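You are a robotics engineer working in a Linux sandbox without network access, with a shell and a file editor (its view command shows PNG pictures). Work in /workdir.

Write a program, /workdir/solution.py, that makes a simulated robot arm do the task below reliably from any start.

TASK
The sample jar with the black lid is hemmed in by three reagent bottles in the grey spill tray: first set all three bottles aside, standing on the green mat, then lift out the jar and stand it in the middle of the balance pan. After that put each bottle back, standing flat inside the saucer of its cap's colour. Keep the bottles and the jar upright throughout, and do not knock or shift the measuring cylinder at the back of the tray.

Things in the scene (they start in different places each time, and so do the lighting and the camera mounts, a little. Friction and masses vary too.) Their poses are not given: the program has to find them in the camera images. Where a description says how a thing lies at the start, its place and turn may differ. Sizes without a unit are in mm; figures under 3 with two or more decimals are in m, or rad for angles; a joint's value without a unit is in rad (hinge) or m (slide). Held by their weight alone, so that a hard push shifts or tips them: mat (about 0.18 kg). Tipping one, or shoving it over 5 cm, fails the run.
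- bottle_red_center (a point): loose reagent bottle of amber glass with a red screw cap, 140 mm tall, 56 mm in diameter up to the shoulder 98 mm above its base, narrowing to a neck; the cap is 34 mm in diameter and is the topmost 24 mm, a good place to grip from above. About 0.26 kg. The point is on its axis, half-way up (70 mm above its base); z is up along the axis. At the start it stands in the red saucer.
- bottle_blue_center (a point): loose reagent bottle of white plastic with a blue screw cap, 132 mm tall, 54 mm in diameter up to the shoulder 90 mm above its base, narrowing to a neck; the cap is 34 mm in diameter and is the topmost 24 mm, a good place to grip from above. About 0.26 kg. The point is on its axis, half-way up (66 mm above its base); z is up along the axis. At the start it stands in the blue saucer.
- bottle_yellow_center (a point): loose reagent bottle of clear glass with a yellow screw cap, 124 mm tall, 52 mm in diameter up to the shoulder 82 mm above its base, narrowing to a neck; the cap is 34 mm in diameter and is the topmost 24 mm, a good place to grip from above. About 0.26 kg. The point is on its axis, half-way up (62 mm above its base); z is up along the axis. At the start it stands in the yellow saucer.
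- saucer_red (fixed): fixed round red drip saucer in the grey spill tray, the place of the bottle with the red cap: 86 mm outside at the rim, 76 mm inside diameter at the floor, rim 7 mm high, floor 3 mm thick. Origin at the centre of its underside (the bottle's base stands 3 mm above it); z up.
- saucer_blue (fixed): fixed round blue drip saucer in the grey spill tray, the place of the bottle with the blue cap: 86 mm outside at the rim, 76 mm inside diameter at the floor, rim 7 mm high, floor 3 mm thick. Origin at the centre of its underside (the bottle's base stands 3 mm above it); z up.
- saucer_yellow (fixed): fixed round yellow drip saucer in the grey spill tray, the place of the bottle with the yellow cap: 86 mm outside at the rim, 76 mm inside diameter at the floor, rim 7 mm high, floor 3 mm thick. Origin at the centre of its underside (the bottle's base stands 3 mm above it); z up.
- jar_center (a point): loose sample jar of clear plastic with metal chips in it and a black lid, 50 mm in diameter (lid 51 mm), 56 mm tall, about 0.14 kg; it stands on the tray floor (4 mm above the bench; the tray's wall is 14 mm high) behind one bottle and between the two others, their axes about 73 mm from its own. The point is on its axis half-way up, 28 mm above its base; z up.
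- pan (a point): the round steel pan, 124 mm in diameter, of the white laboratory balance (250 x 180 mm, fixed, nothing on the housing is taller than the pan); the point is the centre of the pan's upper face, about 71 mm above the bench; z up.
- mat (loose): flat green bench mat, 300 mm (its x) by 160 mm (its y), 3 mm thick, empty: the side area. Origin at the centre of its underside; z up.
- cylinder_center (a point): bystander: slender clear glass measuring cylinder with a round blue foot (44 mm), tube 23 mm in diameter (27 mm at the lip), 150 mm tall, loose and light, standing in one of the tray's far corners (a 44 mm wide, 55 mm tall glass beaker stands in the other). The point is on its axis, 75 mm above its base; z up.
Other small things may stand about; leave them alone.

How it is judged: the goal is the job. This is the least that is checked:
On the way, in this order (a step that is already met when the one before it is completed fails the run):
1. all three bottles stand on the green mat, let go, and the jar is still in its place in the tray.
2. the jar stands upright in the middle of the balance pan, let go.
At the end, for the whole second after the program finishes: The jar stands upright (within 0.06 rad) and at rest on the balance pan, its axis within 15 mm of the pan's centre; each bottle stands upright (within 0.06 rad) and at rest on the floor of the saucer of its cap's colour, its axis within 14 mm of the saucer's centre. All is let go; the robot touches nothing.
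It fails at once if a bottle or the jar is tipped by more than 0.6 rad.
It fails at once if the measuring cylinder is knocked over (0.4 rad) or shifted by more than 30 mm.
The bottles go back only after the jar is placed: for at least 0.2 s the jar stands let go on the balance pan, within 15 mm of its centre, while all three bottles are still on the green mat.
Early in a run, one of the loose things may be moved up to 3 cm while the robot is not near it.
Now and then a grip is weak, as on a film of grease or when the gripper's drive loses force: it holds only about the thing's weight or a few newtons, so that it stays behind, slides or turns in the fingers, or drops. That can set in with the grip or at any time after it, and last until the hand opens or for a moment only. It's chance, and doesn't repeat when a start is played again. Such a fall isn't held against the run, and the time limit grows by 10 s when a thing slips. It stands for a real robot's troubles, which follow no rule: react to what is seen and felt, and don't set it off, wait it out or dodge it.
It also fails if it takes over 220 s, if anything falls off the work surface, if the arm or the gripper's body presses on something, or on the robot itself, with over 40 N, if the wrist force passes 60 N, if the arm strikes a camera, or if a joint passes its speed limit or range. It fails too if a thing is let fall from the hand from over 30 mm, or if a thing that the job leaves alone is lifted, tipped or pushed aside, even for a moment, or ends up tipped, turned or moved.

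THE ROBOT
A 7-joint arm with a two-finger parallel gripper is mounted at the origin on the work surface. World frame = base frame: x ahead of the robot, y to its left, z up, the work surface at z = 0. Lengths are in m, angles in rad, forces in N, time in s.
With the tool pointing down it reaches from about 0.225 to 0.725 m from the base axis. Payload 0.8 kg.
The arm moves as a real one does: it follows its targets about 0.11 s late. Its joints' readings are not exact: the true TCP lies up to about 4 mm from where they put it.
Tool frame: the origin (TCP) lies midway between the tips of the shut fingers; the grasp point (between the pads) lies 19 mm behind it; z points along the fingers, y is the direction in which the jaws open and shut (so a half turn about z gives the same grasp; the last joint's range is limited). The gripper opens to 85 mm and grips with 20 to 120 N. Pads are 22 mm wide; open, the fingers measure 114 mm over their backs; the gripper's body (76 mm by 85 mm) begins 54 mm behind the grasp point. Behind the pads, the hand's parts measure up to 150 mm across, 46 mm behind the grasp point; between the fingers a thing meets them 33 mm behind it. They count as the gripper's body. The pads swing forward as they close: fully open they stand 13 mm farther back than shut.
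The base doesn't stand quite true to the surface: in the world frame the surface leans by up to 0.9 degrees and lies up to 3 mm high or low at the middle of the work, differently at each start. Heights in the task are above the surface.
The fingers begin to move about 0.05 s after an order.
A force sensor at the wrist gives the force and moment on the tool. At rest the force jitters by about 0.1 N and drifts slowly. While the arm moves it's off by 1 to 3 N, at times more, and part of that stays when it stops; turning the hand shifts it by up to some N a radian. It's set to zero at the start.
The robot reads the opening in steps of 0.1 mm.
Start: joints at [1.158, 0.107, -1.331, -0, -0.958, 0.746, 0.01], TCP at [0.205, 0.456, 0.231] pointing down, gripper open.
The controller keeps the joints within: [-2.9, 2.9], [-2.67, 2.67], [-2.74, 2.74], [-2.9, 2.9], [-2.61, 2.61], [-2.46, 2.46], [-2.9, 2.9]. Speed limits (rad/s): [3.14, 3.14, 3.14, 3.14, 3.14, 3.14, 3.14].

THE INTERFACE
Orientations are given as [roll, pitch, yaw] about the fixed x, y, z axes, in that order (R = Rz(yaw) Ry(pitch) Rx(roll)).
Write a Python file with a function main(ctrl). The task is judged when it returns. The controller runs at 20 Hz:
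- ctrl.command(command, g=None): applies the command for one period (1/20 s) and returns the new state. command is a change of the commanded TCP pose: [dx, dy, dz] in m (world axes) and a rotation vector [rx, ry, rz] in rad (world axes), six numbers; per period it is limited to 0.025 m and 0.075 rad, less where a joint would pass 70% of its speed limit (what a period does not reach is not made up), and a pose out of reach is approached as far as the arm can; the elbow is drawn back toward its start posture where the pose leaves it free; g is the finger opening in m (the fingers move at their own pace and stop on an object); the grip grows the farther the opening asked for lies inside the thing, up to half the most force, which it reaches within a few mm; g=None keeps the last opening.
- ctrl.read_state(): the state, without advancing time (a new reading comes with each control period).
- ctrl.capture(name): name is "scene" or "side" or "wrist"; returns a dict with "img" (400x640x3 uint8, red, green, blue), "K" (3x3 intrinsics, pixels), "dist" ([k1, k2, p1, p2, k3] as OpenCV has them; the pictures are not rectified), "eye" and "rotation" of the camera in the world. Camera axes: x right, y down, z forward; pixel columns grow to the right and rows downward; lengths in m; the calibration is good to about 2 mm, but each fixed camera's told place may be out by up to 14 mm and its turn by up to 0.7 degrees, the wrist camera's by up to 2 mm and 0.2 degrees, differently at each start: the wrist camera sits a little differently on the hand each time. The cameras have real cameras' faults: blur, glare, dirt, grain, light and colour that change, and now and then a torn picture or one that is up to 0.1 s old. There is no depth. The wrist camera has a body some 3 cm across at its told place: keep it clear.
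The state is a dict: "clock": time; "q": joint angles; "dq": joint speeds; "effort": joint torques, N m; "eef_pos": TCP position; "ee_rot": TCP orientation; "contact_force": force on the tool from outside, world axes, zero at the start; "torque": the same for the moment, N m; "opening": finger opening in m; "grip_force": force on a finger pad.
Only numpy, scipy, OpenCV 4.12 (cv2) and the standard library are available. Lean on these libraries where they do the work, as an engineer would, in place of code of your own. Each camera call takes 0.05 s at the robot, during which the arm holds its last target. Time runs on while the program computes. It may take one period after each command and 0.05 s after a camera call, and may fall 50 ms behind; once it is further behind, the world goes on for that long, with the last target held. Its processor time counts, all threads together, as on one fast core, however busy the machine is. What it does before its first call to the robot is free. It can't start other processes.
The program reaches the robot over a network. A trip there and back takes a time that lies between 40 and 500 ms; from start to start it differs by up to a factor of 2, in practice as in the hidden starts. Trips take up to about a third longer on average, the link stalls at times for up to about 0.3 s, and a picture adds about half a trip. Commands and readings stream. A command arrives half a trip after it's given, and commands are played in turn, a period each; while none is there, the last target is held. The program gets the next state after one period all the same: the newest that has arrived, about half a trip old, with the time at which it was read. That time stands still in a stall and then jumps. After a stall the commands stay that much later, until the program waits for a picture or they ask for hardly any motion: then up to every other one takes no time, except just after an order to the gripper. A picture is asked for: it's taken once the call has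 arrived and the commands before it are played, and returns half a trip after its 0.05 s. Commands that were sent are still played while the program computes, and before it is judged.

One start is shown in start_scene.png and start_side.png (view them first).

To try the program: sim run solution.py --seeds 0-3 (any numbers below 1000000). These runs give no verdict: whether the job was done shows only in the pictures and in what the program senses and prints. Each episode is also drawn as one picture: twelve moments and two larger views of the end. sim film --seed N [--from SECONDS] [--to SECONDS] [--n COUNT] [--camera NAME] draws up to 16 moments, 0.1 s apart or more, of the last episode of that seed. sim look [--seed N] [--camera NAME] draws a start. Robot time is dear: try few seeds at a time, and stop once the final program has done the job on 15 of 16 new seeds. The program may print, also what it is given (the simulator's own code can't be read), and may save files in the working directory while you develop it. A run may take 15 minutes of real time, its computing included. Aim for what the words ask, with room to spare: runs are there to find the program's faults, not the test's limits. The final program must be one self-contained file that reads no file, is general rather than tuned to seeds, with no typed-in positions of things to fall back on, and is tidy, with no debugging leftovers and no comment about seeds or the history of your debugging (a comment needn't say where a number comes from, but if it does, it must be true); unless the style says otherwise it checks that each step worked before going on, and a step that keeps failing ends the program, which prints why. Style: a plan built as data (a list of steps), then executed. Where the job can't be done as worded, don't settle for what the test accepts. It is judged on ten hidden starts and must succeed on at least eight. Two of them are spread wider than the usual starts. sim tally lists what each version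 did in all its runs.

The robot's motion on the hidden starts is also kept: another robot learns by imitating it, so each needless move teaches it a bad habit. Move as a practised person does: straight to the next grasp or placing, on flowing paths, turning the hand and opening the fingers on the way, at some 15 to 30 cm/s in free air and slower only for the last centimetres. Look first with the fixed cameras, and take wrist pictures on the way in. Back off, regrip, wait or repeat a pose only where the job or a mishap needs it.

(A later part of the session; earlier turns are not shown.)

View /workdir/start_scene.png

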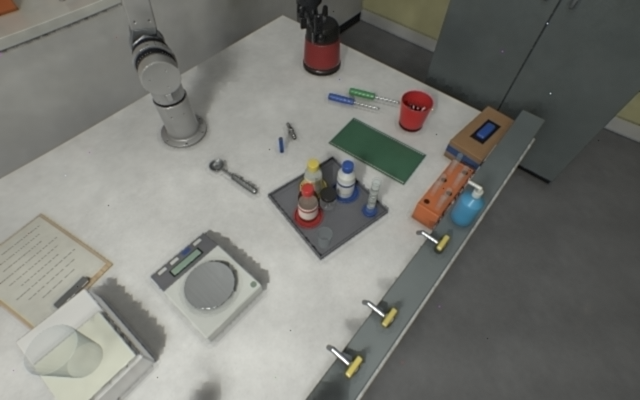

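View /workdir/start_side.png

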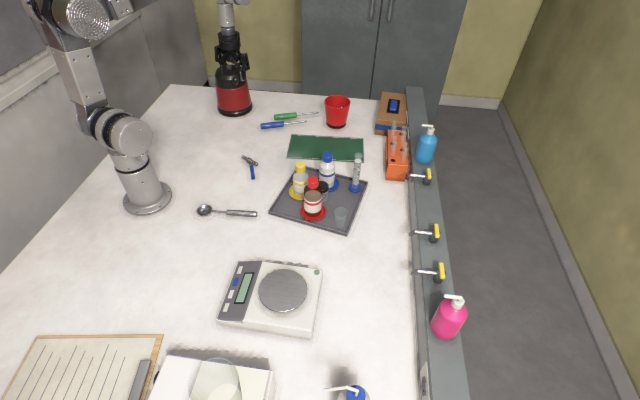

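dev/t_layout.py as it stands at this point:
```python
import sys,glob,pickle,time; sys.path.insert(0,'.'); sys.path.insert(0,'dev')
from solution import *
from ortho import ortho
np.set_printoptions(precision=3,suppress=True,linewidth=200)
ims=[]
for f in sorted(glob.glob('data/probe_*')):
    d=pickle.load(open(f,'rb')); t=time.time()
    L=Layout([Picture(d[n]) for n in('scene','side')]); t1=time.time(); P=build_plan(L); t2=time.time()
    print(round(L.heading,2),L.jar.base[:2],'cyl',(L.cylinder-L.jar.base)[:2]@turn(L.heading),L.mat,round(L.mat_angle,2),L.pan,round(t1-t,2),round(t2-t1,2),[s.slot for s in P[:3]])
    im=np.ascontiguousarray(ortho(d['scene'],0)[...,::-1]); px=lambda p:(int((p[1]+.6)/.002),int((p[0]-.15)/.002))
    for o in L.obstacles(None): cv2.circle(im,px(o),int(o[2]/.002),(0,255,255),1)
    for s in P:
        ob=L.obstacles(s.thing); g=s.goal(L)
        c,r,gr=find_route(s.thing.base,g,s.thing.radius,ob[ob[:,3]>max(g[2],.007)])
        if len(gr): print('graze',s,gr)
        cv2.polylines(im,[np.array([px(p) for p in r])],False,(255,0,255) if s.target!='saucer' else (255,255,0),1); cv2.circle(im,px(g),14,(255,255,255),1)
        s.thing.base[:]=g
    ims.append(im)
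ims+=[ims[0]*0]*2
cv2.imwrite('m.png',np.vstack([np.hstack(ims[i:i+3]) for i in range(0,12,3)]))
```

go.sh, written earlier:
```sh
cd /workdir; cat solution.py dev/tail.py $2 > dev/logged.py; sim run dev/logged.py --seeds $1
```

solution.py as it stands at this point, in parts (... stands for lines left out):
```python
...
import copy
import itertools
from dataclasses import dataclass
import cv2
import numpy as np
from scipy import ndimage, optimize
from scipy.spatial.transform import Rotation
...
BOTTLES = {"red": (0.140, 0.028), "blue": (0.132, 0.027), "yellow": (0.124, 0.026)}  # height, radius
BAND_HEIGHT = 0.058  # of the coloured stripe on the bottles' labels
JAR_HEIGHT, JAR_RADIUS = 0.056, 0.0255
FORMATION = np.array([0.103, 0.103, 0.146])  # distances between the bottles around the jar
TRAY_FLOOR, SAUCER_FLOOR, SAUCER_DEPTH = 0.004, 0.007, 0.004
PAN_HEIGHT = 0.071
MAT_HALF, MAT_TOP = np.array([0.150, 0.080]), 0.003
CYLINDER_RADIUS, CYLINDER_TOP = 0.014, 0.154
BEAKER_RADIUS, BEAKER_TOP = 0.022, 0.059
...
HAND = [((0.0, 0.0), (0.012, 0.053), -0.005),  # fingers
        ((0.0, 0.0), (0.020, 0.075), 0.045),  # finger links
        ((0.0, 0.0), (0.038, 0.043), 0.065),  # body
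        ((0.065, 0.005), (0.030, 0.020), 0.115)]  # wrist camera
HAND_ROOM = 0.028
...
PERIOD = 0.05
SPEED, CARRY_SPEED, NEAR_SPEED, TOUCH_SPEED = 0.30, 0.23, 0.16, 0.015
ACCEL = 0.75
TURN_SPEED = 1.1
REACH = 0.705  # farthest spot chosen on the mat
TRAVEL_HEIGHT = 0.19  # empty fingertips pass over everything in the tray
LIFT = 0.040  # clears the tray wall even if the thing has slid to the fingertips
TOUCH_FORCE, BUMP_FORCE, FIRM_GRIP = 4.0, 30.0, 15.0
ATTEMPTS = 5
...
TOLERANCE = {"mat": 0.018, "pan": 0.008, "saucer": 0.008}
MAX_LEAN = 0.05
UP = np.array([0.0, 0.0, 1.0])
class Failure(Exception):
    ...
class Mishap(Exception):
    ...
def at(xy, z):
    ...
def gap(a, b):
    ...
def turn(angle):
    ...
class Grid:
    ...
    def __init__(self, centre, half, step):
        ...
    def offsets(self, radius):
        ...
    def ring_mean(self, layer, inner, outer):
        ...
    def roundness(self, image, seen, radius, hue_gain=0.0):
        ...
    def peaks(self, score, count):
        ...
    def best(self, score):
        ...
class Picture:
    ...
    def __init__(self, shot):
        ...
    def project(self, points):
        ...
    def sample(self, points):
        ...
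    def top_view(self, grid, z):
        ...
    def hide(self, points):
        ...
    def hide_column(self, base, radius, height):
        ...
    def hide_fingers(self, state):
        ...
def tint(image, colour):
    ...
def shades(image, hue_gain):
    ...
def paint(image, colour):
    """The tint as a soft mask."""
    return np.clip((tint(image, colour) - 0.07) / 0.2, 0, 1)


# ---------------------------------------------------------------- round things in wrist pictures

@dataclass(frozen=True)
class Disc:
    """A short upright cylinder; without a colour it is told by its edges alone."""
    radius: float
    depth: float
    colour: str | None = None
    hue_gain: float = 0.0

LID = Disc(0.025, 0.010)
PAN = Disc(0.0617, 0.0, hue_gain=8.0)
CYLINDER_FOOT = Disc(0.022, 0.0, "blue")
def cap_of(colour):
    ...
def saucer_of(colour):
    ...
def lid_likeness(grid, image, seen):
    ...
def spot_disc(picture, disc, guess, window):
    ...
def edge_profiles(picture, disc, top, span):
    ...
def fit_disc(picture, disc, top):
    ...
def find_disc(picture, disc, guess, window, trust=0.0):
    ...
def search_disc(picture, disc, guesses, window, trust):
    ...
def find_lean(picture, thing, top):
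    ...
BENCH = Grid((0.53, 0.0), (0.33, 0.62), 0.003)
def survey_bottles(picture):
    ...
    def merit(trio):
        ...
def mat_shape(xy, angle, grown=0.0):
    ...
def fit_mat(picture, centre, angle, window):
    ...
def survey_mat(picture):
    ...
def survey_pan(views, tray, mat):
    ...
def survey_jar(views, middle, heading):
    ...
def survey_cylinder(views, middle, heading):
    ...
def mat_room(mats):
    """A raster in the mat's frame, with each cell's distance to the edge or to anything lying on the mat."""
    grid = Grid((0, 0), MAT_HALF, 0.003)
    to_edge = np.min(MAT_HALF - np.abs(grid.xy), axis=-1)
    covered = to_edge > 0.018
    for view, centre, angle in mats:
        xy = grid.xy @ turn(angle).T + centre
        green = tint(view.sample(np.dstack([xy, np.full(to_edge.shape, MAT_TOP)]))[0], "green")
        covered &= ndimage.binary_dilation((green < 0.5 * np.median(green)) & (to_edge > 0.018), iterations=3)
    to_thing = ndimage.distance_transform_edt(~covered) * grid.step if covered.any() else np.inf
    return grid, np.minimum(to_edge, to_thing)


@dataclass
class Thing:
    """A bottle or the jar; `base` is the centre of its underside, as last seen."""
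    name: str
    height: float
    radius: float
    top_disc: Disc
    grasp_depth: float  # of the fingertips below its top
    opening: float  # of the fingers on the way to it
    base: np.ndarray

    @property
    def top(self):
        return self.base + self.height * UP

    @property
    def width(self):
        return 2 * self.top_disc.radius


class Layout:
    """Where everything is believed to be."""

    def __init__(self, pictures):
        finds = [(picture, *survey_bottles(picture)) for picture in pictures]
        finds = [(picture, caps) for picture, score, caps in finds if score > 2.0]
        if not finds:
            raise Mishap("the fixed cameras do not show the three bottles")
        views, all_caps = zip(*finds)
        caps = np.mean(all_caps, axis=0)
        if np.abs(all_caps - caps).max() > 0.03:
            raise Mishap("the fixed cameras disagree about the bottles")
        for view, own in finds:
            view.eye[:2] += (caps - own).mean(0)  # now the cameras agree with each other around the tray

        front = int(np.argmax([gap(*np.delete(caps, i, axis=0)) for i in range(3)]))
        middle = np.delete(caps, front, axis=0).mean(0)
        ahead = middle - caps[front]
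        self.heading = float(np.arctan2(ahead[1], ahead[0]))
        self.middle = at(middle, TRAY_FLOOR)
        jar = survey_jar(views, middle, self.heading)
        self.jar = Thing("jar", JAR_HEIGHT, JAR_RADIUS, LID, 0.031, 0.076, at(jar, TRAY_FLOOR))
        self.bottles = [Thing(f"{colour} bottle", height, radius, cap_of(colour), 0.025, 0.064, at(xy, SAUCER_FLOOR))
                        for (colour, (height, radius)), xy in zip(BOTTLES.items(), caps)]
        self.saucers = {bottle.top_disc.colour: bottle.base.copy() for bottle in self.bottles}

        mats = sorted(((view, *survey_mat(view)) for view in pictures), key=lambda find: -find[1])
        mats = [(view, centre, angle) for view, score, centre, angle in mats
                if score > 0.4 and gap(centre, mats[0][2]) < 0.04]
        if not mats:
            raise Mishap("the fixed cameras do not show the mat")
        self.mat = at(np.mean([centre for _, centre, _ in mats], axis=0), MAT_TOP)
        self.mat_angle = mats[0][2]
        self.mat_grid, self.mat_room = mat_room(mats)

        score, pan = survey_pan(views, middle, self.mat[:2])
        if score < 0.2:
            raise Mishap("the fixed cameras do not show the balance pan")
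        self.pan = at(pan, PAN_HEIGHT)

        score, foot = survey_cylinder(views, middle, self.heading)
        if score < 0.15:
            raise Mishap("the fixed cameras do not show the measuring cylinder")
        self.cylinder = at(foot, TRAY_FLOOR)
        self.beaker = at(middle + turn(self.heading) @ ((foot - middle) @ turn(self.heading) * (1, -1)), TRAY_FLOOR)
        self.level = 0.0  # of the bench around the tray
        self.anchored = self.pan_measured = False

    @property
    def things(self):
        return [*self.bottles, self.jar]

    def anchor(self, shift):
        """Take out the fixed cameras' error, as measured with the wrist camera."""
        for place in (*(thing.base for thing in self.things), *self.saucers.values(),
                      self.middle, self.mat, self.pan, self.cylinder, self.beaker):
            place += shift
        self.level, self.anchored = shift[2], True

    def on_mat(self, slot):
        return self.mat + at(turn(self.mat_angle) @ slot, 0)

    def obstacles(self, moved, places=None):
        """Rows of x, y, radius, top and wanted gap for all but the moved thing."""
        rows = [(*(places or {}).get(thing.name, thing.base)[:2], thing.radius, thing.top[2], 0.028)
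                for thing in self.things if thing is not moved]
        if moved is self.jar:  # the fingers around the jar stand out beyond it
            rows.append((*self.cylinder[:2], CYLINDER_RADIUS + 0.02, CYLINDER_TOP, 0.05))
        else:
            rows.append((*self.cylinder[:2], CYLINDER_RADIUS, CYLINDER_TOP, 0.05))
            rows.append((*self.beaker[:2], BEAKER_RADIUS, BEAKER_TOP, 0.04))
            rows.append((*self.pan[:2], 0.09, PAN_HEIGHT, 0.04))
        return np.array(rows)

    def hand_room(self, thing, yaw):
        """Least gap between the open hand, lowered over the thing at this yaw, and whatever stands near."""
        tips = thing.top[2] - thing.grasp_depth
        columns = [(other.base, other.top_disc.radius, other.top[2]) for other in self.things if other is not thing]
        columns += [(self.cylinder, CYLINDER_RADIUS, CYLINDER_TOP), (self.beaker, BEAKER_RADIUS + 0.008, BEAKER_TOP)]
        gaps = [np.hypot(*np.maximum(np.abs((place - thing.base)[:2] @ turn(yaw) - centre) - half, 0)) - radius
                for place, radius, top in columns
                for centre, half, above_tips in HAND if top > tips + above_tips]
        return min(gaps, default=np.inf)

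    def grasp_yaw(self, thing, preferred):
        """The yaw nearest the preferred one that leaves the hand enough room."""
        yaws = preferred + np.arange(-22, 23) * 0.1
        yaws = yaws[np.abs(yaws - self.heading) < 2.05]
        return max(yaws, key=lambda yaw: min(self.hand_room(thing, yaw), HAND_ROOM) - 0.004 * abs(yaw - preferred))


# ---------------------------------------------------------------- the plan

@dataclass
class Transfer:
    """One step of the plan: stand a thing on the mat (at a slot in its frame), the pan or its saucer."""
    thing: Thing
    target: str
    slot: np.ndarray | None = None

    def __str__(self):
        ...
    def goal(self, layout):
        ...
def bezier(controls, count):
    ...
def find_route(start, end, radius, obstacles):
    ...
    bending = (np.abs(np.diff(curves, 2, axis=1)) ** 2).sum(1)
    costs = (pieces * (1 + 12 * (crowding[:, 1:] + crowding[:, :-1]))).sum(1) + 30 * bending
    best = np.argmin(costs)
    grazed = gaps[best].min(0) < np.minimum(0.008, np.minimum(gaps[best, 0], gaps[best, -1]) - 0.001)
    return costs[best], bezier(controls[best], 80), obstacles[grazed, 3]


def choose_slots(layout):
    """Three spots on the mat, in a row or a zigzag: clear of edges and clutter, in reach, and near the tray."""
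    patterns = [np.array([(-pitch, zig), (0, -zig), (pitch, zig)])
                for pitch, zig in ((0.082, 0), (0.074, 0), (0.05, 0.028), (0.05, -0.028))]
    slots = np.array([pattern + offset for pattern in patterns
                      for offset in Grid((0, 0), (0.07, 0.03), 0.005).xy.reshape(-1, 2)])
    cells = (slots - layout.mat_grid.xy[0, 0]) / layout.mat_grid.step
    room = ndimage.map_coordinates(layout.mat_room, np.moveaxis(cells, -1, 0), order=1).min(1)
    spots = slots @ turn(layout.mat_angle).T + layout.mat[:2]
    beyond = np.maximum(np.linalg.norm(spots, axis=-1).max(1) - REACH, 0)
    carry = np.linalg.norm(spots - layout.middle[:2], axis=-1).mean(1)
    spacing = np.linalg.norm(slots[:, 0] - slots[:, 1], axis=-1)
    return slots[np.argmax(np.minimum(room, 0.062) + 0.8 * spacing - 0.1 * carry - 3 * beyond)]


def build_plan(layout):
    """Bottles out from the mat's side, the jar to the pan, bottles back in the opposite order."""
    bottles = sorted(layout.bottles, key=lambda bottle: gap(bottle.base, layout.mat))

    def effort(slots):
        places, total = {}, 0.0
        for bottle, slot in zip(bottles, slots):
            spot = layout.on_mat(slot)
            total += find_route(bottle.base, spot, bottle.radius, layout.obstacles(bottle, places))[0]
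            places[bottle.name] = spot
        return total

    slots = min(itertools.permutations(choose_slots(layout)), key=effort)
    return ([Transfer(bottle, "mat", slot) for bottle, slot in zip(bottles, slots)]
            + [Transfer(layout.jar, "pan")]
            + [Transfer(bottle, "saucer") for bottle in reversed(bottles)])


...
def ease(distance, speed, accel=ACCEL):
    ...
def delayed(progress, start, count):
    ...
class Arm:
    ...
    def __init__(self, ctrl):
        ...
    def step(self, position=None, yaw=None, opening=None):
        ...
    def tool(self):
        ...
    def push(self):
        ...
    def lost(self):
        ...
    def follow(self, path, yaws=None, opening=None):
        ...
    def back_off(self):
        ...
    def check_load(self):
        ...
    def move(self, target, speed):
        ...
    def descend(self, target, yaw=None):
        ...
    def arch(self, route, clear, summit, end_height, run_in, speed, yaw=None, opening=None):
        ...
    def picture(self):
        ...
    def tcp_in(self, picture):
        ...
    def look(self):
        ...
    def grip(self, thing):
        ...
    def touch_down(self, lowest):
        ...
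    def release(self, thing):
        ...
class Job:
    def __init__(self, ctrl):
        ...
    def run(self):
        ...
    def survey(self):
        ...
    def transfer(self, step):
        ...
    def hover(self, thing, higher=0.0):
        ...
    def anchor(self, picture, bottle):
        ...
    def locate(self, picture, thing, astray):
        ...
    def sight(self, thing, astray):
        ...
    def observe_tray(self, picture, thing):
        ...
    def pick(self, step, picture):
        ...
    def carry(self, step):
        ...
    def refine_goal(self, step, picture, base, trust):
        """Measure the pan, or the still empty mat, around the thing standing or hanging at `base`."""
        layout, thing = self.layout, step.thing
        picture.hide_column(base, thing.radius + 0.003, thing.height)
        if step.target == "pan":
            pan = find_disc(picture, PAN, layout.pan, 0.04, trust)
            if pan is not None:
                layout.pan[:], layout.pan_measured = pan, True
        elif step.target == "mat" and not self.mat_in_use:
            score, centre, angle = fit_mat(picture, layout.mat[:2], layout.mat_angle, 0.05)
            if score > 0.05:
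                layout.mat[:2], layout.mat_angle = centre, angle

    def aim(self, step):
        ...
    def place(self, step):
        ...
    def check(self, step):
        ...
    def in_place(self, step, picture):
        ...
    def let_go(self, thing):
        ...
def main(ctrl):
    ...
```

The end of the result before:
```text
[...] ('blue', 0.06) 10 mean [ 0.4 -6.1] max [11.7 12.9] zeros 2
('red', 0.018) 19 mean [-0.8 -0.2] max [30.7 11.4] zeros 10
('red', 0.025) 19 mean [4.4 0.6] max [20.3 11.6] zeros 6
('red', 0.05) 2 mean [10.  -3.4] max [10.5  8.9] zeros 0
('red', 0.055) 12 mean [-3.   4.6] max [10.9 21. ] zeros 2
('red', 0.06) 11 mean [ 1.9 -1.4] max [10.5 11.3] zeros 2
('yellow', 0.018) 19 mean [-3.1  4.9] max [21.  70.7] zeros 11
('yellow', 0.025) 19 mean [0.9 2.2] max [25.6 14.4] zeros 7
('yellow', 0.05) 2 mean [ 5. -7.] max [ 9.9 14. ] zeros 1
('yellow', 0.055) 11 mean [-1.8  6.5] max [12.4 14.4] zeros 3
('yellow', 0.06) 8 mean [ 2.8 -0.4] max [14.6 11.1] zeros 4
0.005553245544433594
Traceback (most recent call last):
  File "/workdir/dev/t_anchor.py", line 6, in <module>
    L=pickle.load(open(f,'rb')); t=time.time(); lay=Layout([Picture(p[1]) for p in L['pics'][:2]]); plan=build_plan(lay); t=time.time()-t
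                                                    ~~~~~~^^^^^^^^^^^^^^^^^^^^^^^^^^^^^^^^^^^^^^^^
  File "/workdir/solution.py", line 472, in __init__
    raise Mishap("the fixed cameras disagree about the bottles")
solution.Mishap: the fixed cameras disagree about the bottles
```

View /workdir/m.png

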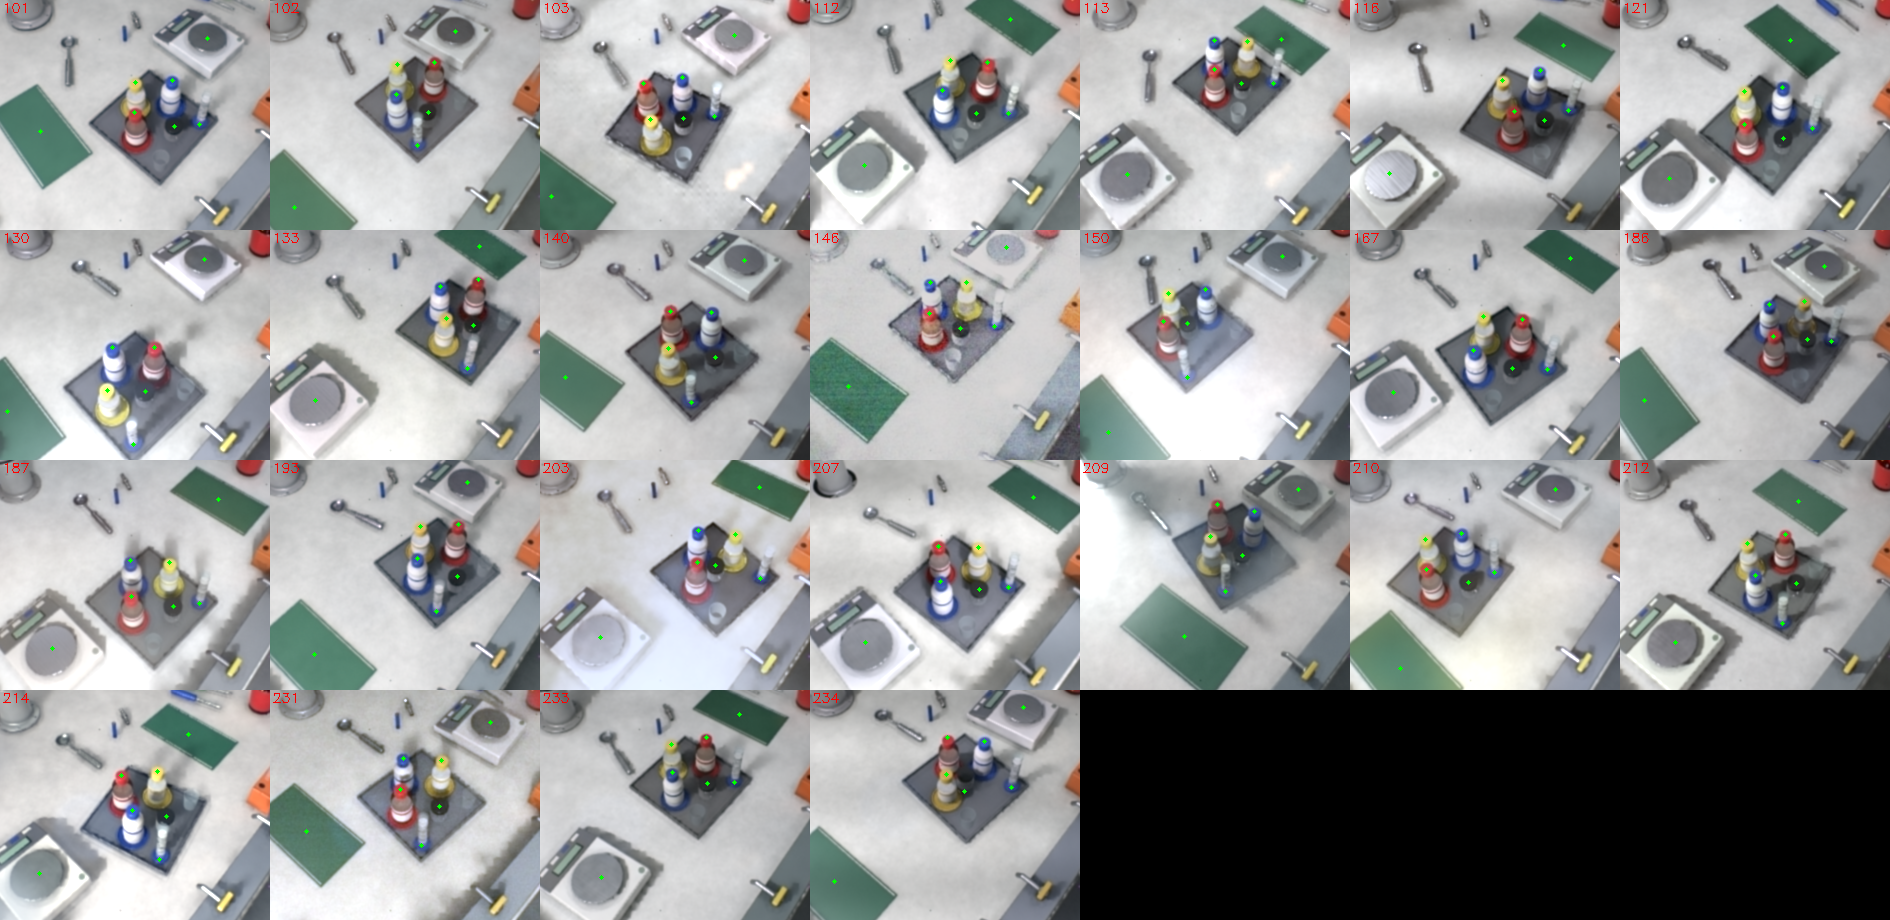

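```bash
cd /workdir; cat > dev/patch9.py <<'E'
s=open('solution.py').read()
def block(a,b,new):
    global s
    i=s.index(a); j=s.index(b,i) if b else len(s)
    s=s[:i]+new+s[j:]
block("        finds = [(picture, *survey_bottles","        for view, own in finds",'''        finds = sorted(((view, *survey_bottles(view)) for view in pictures), key=lambda find: -find[1])
        finds = [(view, caps) for view, score, caps in finds
                 if score > 2.0 and np.ptp(caps - finds[0][2], axis=0).max() < 0.02
                 and np.abs(caps - finds[0][2]).max() < 0.06]
        if not finds:
            raise Mishap("the fixed cameras do not show the three bottles")
        views = [view for view, _ in finds]
        caps = np.mean([own for _, own in finds], axis=0)
''')
open('solution.py','w').write(s)
E
python3 dev/patch9.py; python3 dev/t_anchor.py | tail -8; python3 - <<'E'
import sys,pickle; sys.path.insert(0,'/workdir')
from solution import *
L=pickle.load(open('/workdir/data/run_220209464.pkl','rb'))
for p in L['pics'][:2]: print(survey_bottles(Picture(p[1])))
E
```

View /workdir/m.png

```text
09464.pkl red level -1.1 None contacts [5.1 5.4 4. ] 0.23
      mat 0.37 [32. 16.] 0.0
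24013.pkl blue level 0.3 [1.1 0.1 1. ] contacts [ 3.4  2.1  2.5 69.6  4.3  4.1  6.1] 0.26
      mat 0.40 [-12. -28.] 0.0
28781.pkl red level -2.8 [ 1.1 -0.   0.3] contacts [ 0.1  0.2 -2.  71.2  7.   8.7  4.7] 0.26
      mat 0.33 [20.  0.] 0.0
35606.pkl blue level 3.2 [ 0.  -0.  -0.7] contacts [ 5.9  5.8  4.  68.4  7.2  6.2 11.6] 0.26
      mat 0.38 [ 8. 16.] 0.0
(np.float64(4.055786967277527), array([[ 0.569,  0.075],
       [ 0.482,  0.021],
       [ 0.536, -0.066]]))
(np.float64(2.3657825589179993), array([[ 0.575, -0.072],
       [ 0.662, -0.051],
       [ 0.566, -0.174]]))
```

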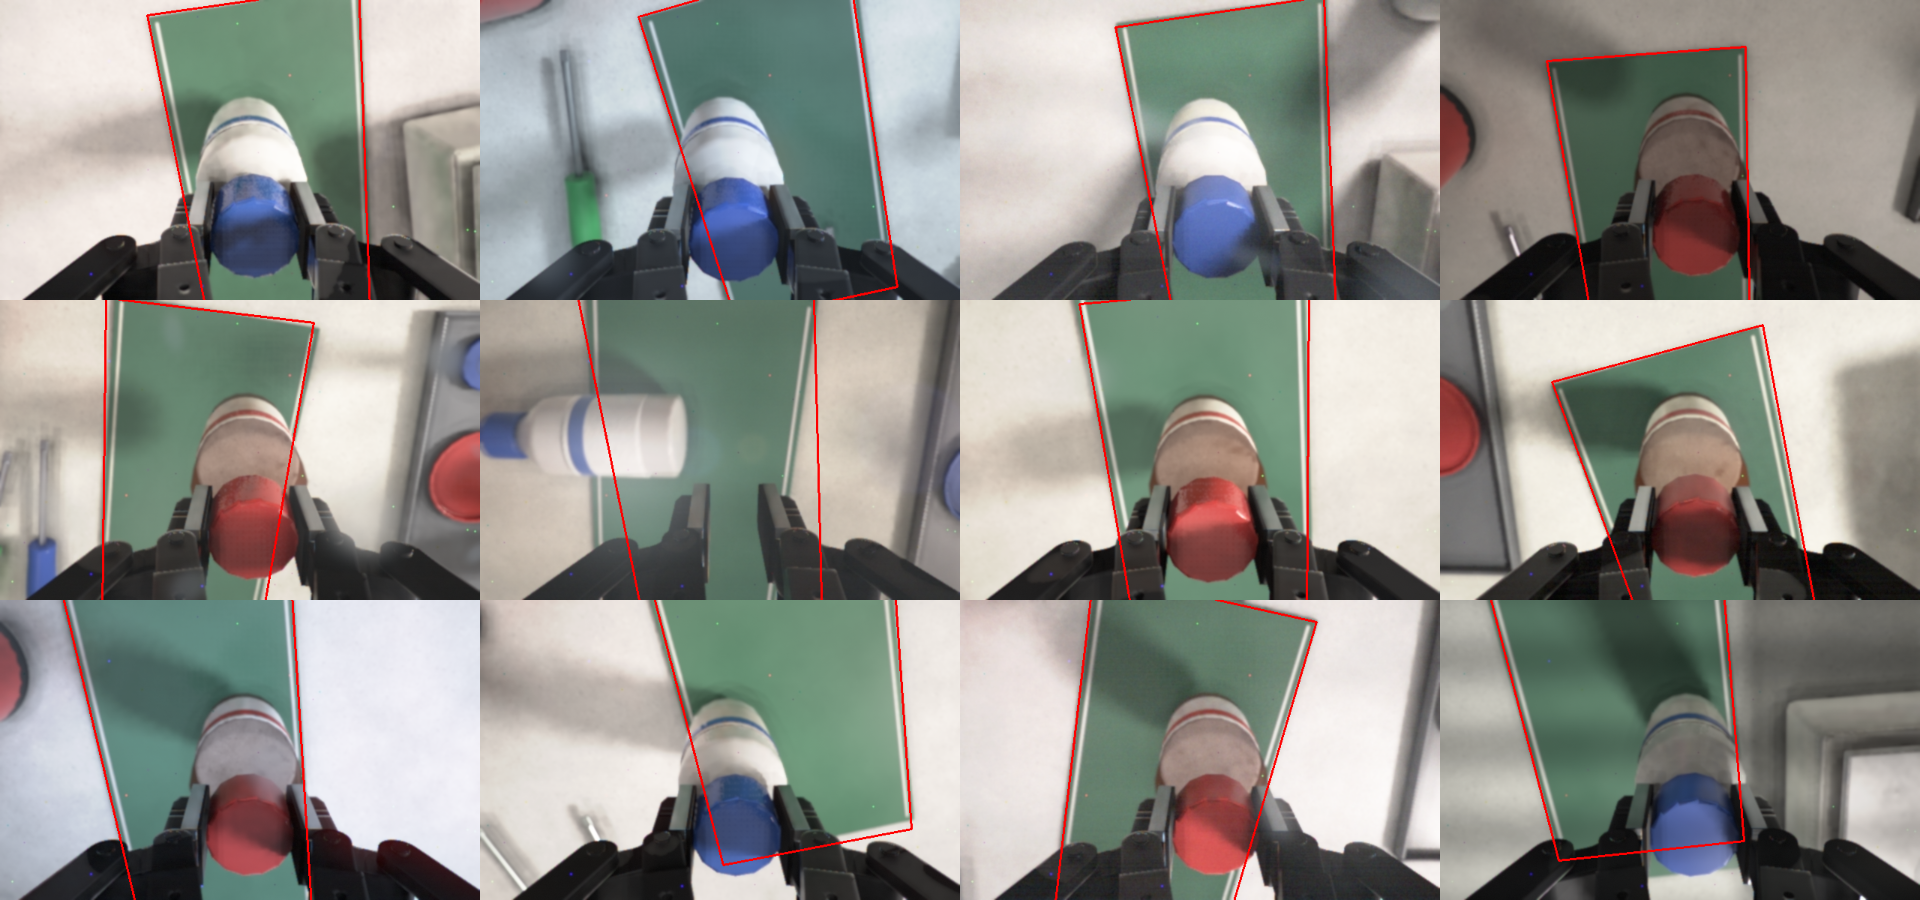

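```bash
cd /workdir; cat > dev/patch10.py <<'E'
s=open('solution.py').read()
def rep(a,b):
    global s
    assert s.count(a)==1,a
    s=s.replace(a,b)
def block(a,b,new):
    global s
    i=s.index(a); j=s.index(b,i) if b else len(s)
    s=s[:i]+new+s[j:]
rep("if score > 2.0 and","if score > 2.6 and")
rep("        self.mat_grid, self.mat_room = mat_room(mats)\n","        self.slots = choose_slots(mats, self.mat[:2], self.mat_angle, middle)\n")
block("    def on_mat(","    def obstacles",'''    def move_mat(self, centre, angle):
        """Note the mat's new place, and shift the slots just enough to keep them well on it."""
        self.mat[:2], self.mat_angle = centre, angle
        local, limit = (self.slots - centre) @ turn(angle), MAT_HALF - 0.05
        self.slots += turn(angle) @ (np.maximum(-limit - local.min(0), 0) - np.maximum(local.max(0) - limit, 0))

    def on_mat(self, slot):
        return at(self.slots[slot], self.mat[2])

''')
rep('''            place += shift
''','''            place += shift
        self.slots += shift[:2]
''')
i=s.index("def choose_slots"); j=s.index("def build_plan"); s=s[:i]+s[j:]
rep('''@dataclass
class Thing:''','''def choose_slots(mats, centre, angle, tray):
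    """Three spots on the mat, in a row or a zigzag: clear of edges and clutter, in reach, and near the tray."""
    grid, free = mat_room(mats)
    patterns = [np.array([(-pitch, zig), (0, -zig), (pitch, zig)])
                for pitch, zig in ((0.082, 0), (0.074, 0), (0.05, 0.028), (0.05, -0.028))]
    slots = np.array([pattern + offset for pattern in patterns
                      for offset in Grid((0, 0), (0.07, 0.03), 0.005).xy.reshape(-1, 2)])
    cells = (slots - grid.xy[0, 0]) / grid.step
    room = ndimage.map_coordinates(free, np.moveaxis(cells, -1, 0), order=1).min(1)
    spots = slots @ turn(angle).T + centre
    beyond = np.maximum(np.linalg.norm(spots, axis=-1).max(1) - REACH, 0)
    carry = np.linalg.norm(spots - tray, axis=-1).mean(1)
    spacing = np.linalg.norm(slots[:, 0] - slots[:, 1], axis=-1)
    return spots[np.argmax(np.minimum(room, 0.066) + 0.8 * spacing - 0.1 * carry - 3 * beyond)]


@dataclass
class Thing:''')
rep("itertools.permutations(choose_slots(layout))","itertools.permutations(range(3))")
rep("on the mat (at a slot in its frame), the pan","on the mat (at a numbered slot), the pan")
rep("slot: np.ndarray | None = None","slot: int | None = None")
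rep("layout.mat[:2], layout.mat_angle = centre, angle\n\n    def aim","layout.move_mat(centre, angle)\n\n    def aim")
open('solution.py','w').write(s)
E
python3 dev/patch10.py; python3 dev/t_layout.py | cut -c1-150 | head -4; bash dev/go.sh 15,193,212,210 | grep -v ": done"
```

```text
-0.21 [0.57  0.016] cyl [0.098 0.087] [ 0.603 -0.324  0.003] 0.08 [0.546 0.33  0.071] 0.26 0.04 [1, 2, 0]
-0.26 [0.685 0.032] cyl [0.093 0.083] [ 0.495 -0.407  0.003] -0.08 [0.521 0.321 0.071] 0.23 0.03 [2, 1, 0]
-0.2 [0.536 0.113] cyl [0.092 0.093] [0.423 0.43  0.003] 0.04 [ 0.521 -0.303  0.071] 0.2 0.03 [1, 2, 0]
0.02 [0.614 0.072] cyl [0.069 0.076] [0.493 0.429 0.003] 0.04 [ 0.545 -0.33   0.071] 0.19 0.03 [2, 0, 1]
seed 15: ran (64.68 s, 0.72 s of it while the program computed)
  peaks (forces smoothed over 0.04 s; joint_speed as a share of its limit): {'wrist_N': 16.98, 'joint_speed': 0.34}
  printed:
    red bottle to the mat: the red bottle slipped out of the fingers
    Job done.
    /workdir/data/run_221345636.pkl
seed 193: ran (62.58 s, 0.73 s of it while the program computed)
  peaks (forces smoothed over 0.04 s; joint_speed as a share of its limit): {'wrist_N': 12.18, 'joint_speed': 0.24}
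  printed:
    blue bottle to the saucer: the blue bottle slipped out of the fingers
    Job done.
    /workdir/data/run_221345032.pkl
seed 212: ran (55.43 s, 0.83 s of it while the program computed)
  peaks (forces smoothed over 0.04 s; joint_speed as a share of its limit): {'wrist_N': 14.24, 'joint_speed': 0.38}
  printed:
    Job done.
    /workdir/data/run_221337507.pkl
seed 210: ran (57.41 s, 0.8 s of it while the program computed)
  peaks (forces smoothed over 0.04 s; joint_speed as a share of its limit): {'wrist_N': 12.77, 'joint_speed': 0.49}
  printed:
    jar to the pan: the jar slipped out of the fingers
    Job done.
    /workdir/data/run_221347366.pkl
seed 15 drawn, picture: /workdir/pics/film_28_15.png
seed 193 drawn, picture: /workdir/pics/film_28_193.png
seed 210 drawn, picture: /workdir/pics/film_28_210.png
seed 212 drawn, picture: /workdir/pics/film_28_212.png
4 run
```

```bash
cd /workdir; cat > dev/audit.py <<'E'
import sys,glob,pickle; sys.path.insert(0,'.')
import numpy as np, cv2
np.set_printoptions(precision=1,suppress=True,linewidth=220)
rows=[]
for f in sys.argv[1:]:
    L=pickle.load(open(f,'rb')); print(f)
    cy=[(i,(r[:2]*1000)) for i,d,g,w,t,r in L['finds'] if d[0]==.022 and r is not None]; print('  cyl',*cy)
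    print('  none',[(i,d[2],round(d[0]*1000)) for i,d,g,w,t,r in L['finds'] if r is None and d[0]!=.022])
    print('  check',*[((r-g)[:2]*1000) for i,d,g,w,t,r in L['finds'] if w==.025 and r is not None])
    print('  offsets',*[e[3][0][:2]*1000 for e in L['events'] if e[0]=='aim'])
    o=[]
    for e in L['events']:
        if e[0]=='aim': off,goal=e[3]
        if e[0]=='touch_down': o.append('%s%.1f'%('' if e[3] else 'NO',(e[5][2]+off[2]-goal[2])*1000))
    print('  contact-expected',*o)
    S=[s for c,g,s,p in L['steps']]; q=np.array([s['q'] for s in S]); print('  q7',q[:,6].min().round(2),q[:,6].max().round(2),'elbow max',q[:,2].max().round(2))
    held=False
    for k,(c,g,s,p) in enumerate(L['steps']):
        if g is not None: held=g<.045
        if held and k and S[k-1]['grip_force']>30 and s['grip_force']<=30: print('  weak at %.2f'%s['clock'],[round(x['grip_force']) for x in S[k:k+14]],[round(x['opening']*1000) for x in S[k:k+14]])
    j=[i for i,d,g,w,t,r in L['finds'] if d[0]==.025 and w>=.05 and w!=.065][0]
    rows.append(np.hstack([cv2.resize(L['pics'][i][1]['img'],(384,240),interpolation=cv2.INTER_AREA) for i in (2,j,j+1,j+2,-1)]))
cv2.imwrite('m.png',np.vstack(rows)[...,::-1])
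E
python3 dev/audit.py data/run_221345636.pkl data/run_221345032.pkl data/run_221337507.pkl data/run_221347366.pkl
```

View /workdir/m.png

View /workdir/pics/film_28_15.png

```text
data/run_221345636.pkl
  cyl (2, array([667.5,  67.9])) (3, array([667.4,  67.9])) (9, array([668. ,  67.8])) (12, array([668.8,  65.4]))
  none [(6, None, 25), (6, None, 25)]
  check [0.8 2.1] [-0.  1.] [-0.2  3.3] [ 3.4 -0.3] [-1.4  1.9] [-0.5  1. ] [0.6 1.9]
  offsets [-0.9  1.9] [-2.1  2.4] [-4.3  1.9] [1.2 0.7] [-2.7  2.3] [-2.4  2.3] [-1.   1.9]
  contact-expected 2.8 0.4 -1.3 -3.5 -2.9 -2.3 -1.8
  q7 0.01 1.73 elbow max -0.5
  weak at 4.95 [8, 5, 5, 5, 4, 3, 2, 0, 0, 0, 0, 0, 0, 0] [34, 34, 34, 34, 34, 34, 33, 27, 21, 20, 20, 20, 20, 20]
data/run_221345032.pkl
  cyl (2, array([724.8, -68.8])) (11, array([723.5, -67.7]))
  none [(5, None, 25), (5, None, 25)]
  check [-2.6  0.4] [-2.  -0.8] [-2.6 -0. ] [ 1.4 -0.6] [-0.9  0.2] [-0.1 -0.4] [-1.3  0.2]
  offsets [-5.9  1.1] [-4.5  0.8] [-5.   0.6] [-1.  -1.8] [-4.7 -0.1] [-1.8 -0.7] [-5.  -0.1]
  contact-expected 1.8 -1.3 0.0 -2.6 -1.9 -4.9 0.8
  q7 -0.98 0.36 elbow max -0.57
  weak at 54.08 [14, 13, 12, 12, 9, 5, 0, 0, 0, 0, 0, 0, 0, 0] [34, 34, 34, 34, 34, 34, 30, 22, 20, 20, 20, 20, 20, 26]
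data/run_221337507.pkl
  cyl (2, array([ 716.3, -100.8])) (8, array([713., -98.])) (11, array([ 712.3, -102.9]))
  none [(2, None, 25), (2, None, 25), (5, None, 25), (5, None, 25), (12, None, 25), (12, None, 25)]
  check [-1.3  1.8] [-0.1  2.2] [0.4 1.5] [-1.2 -0.7] [-0.  2.] [-0.2  2.4] [-1.4  1.4]
  offsets [-4.9  0.3] [-1.3  0.5] [-2.   0.4] [0. 0.] [-2.3  1.4] [-0.8  1.5] [-2.5  1. ]
  contact-expected 0.6 -3.7 2.3 -1.5 6.4 0.2 2.3
  q7 -1.49 0.5 elbow max -0.78
data/run_221347366.pkl
  cyl (2, array([582.3,  -5.4])) (8, array([583.6,  -7. ])) (11, array([581.2,  -4.8]))
  none [(5, None, 25), (5, None, 25), (12, None, 62)]
  check [-3.5  0.3] [ 0.1 -1.1] [-0.6 -0.6] [-0.3  1.5] [-3.6 -0.1] [-0.3 -0.9] [-0.1 -0.7]
  offsets [-6.2  0.7] [-2.1  0.5] [-3.4  0.2] [-1.7 -0.2] [-2.1 -0.5] [-0.6 -0.5] [-0.9 -0.4]
  contact-expected 1.7 -0.8 0.9 -1.9 -0.4 -0.4 -0.3
  q7 -0.65 1.82 elbow max -0.55
  weak at 25.90 [19, 9, 7, 7, 6, 5, 2, 0, 0, 0, 0, 0, 0, 0] [50, 51, 51, 51, 51, 51, 50, 42, 38, 38, 38, 38, 39, 44]
```

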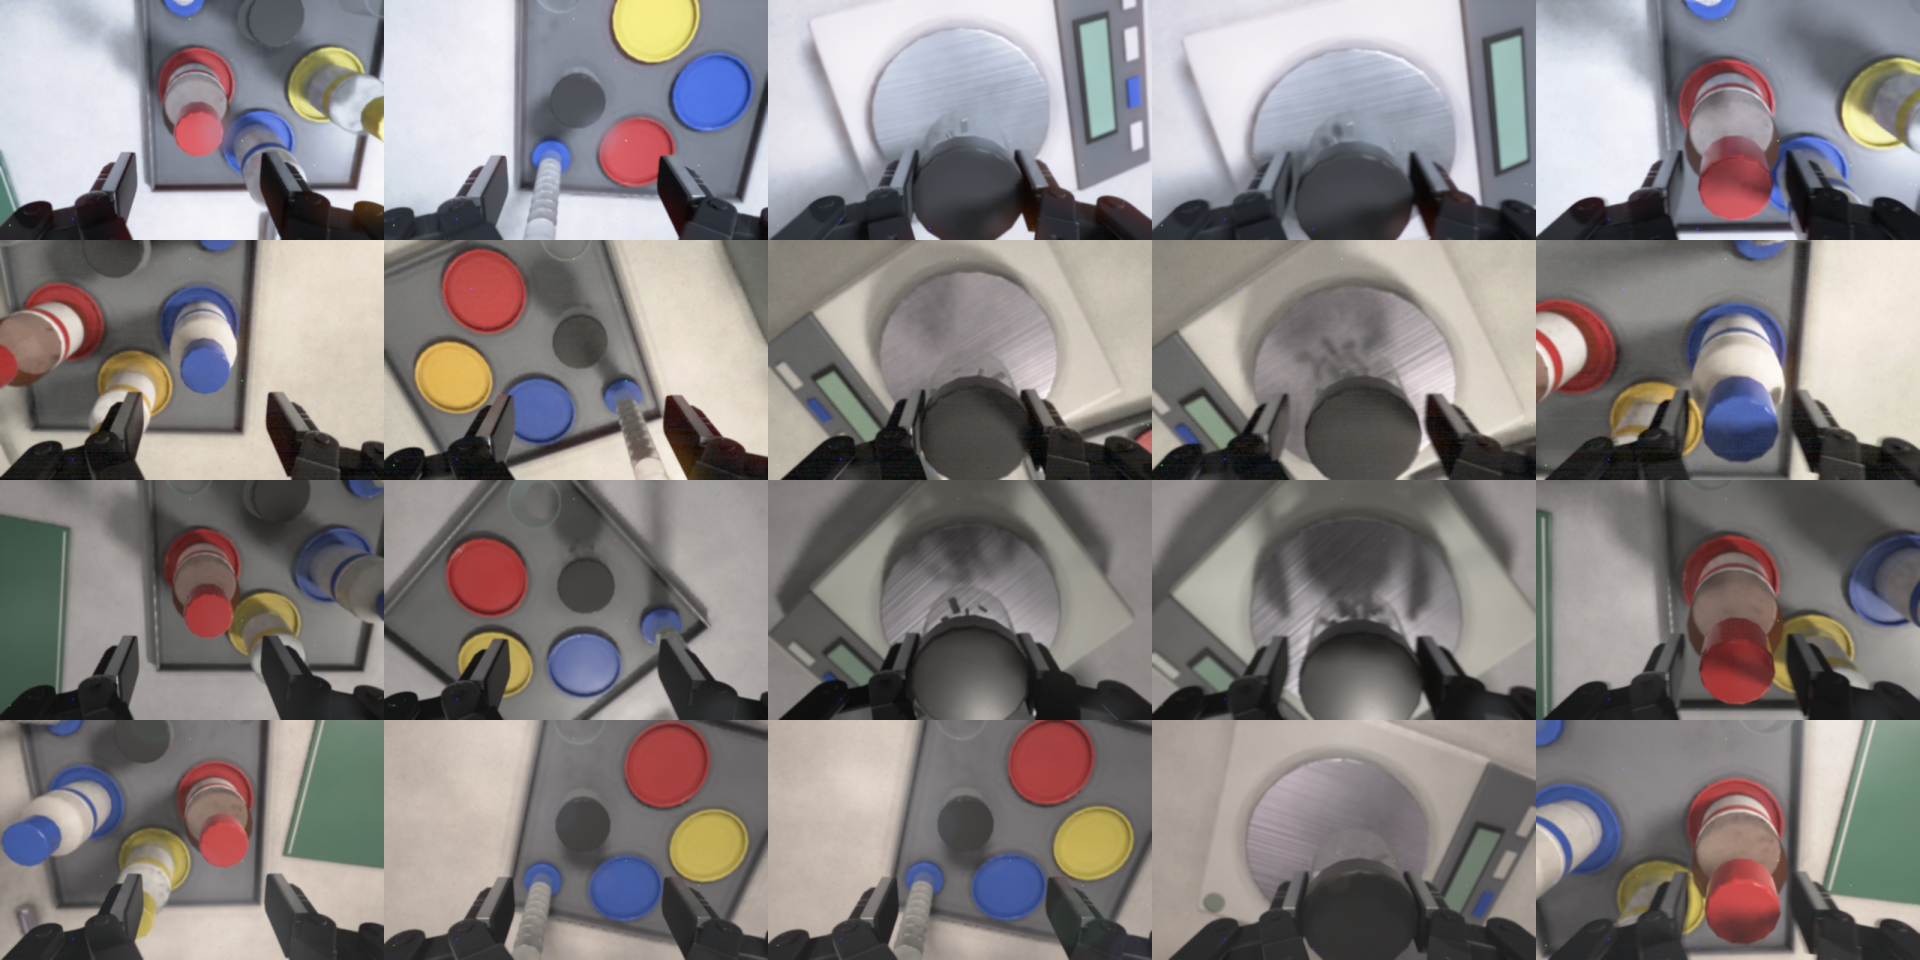

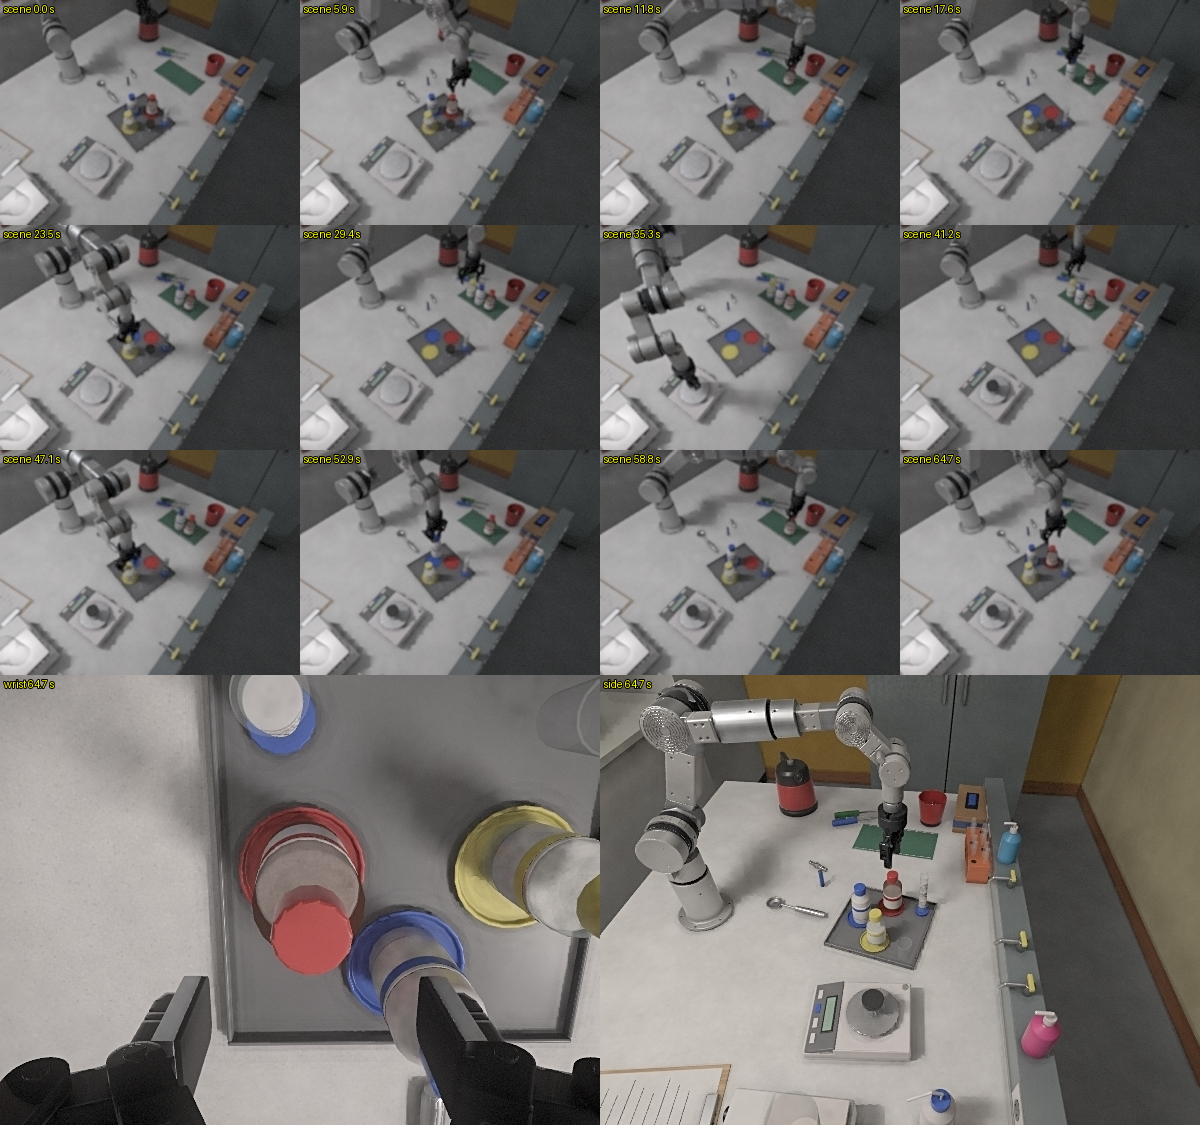

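```bash
cd /workdir; cat > dev/t_final.py <<'E'
import sys,glob,pickle; sys.path.insert(0,'.')
from solution import *
np.set_printoptions(precision=1,suppress=True,linewidth=220)
for f in sorted(glob.glob('data/run_*'))[-7:]:
    L=pickle.load(open(f,'rb')); out=[]
    def pic(i):
        n,c,s=L['pics'][i]; p=Picture(c); p.hide_fingers(s); return p
    for e in [e for e in L['events'] if e[0]=='aim'][-3:]:
        i=[j for j,p in enumerate(L['pics']) if p[2]['clock']==e[1]][0]; c=[d[2] for k,d,*_ in L['finds'] if k==i][0]
        p=pic(i); p.hide_column(e[5]+e[3][0],BOTTLES[c][1]+.003,BOTTLES[c][0]); g=e[3][1]+.004*UP
        r=find_disc(p,saucer_of(c),g,.015); out.append(None if r is None else (r-g)[:2]*1000)
    cy=[r for i,d,g,w,t,r in L['finds'] if d[0]==.022 and r is not None]
    late=[find_disc(pic(i),CYLINDER_FOOT,cy[0],.03) for i in range(len(L['pics'])-9,len(L['pics']))] if cy else []
    print(f[-9:],*out,'cyl',*[(r-cy[0])[:2]*1000 for r in late if r is not None])
L=pickle.load(open('data/run_221337507.pkl','rb')); t=np.array([s['clock'] for c,g,s,p in L['steps']]); P=np.array([s['eef_pos'] for c,g,s,p in L['steps']])
t,k=np.unique(t,return_index=True); P=P[k]; T=np.arange(0,t[-1],.05); P=np.stack([np.interp(T,t,x) for x in P.T],1); v=np.linalg.norm(np.gradient(P,.05,axis=0),axis=1)
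im=np.full((700,1800,3),255,np.uint8)
for y,c,o,k in((v,(255,0,0),330,900),(P[:,2],(0,0,255),680,1400)): cv2.polylines(im,[np.c_[T*32,o-y*k].astype(np.int32)],False,c,1,cv2.LINE_AA); cv2.line(im,(0,o),(1800,o),(0,0,0))
cv2.imwrite('m.png',im)
E
python3 dev/t_final.py
```

View /workdir/m.png

```text
24013.pkl [-0.3 -0.1] [-0.  -1.2] [0.1 0.3] cyl
28781.pkl [-2.4  0.6] [-0.6  0.1] [0.5 0.7] cyl
35606.pkl [0.  0.3] [-0.4  0.6] [-0.2  0.2] cyl
37507.pkl [-0.5  5. ] [-0.4  0.3] [1.1 2.3] cyl [-3.9  3.2] [-4.   3.3]
45032.pkl [-1.4 -2. ] [-0.6  0.2] [-1.9 -1.1] cyl [-1.3  0.4] [-2.3  0.6]
45636.pkl [-2.4  2.8] [-0.2  0.1] [-0.9  3.8] cyl [0.1 0. ] [-0.3  0.1]
47366.pkl [ 0.4 -0.8] [-0.5  0.3] [-0.4 -0.9] cyl [ 0.8 -1. ] [-0.  -1.3] [-0.3 -0.8]
```

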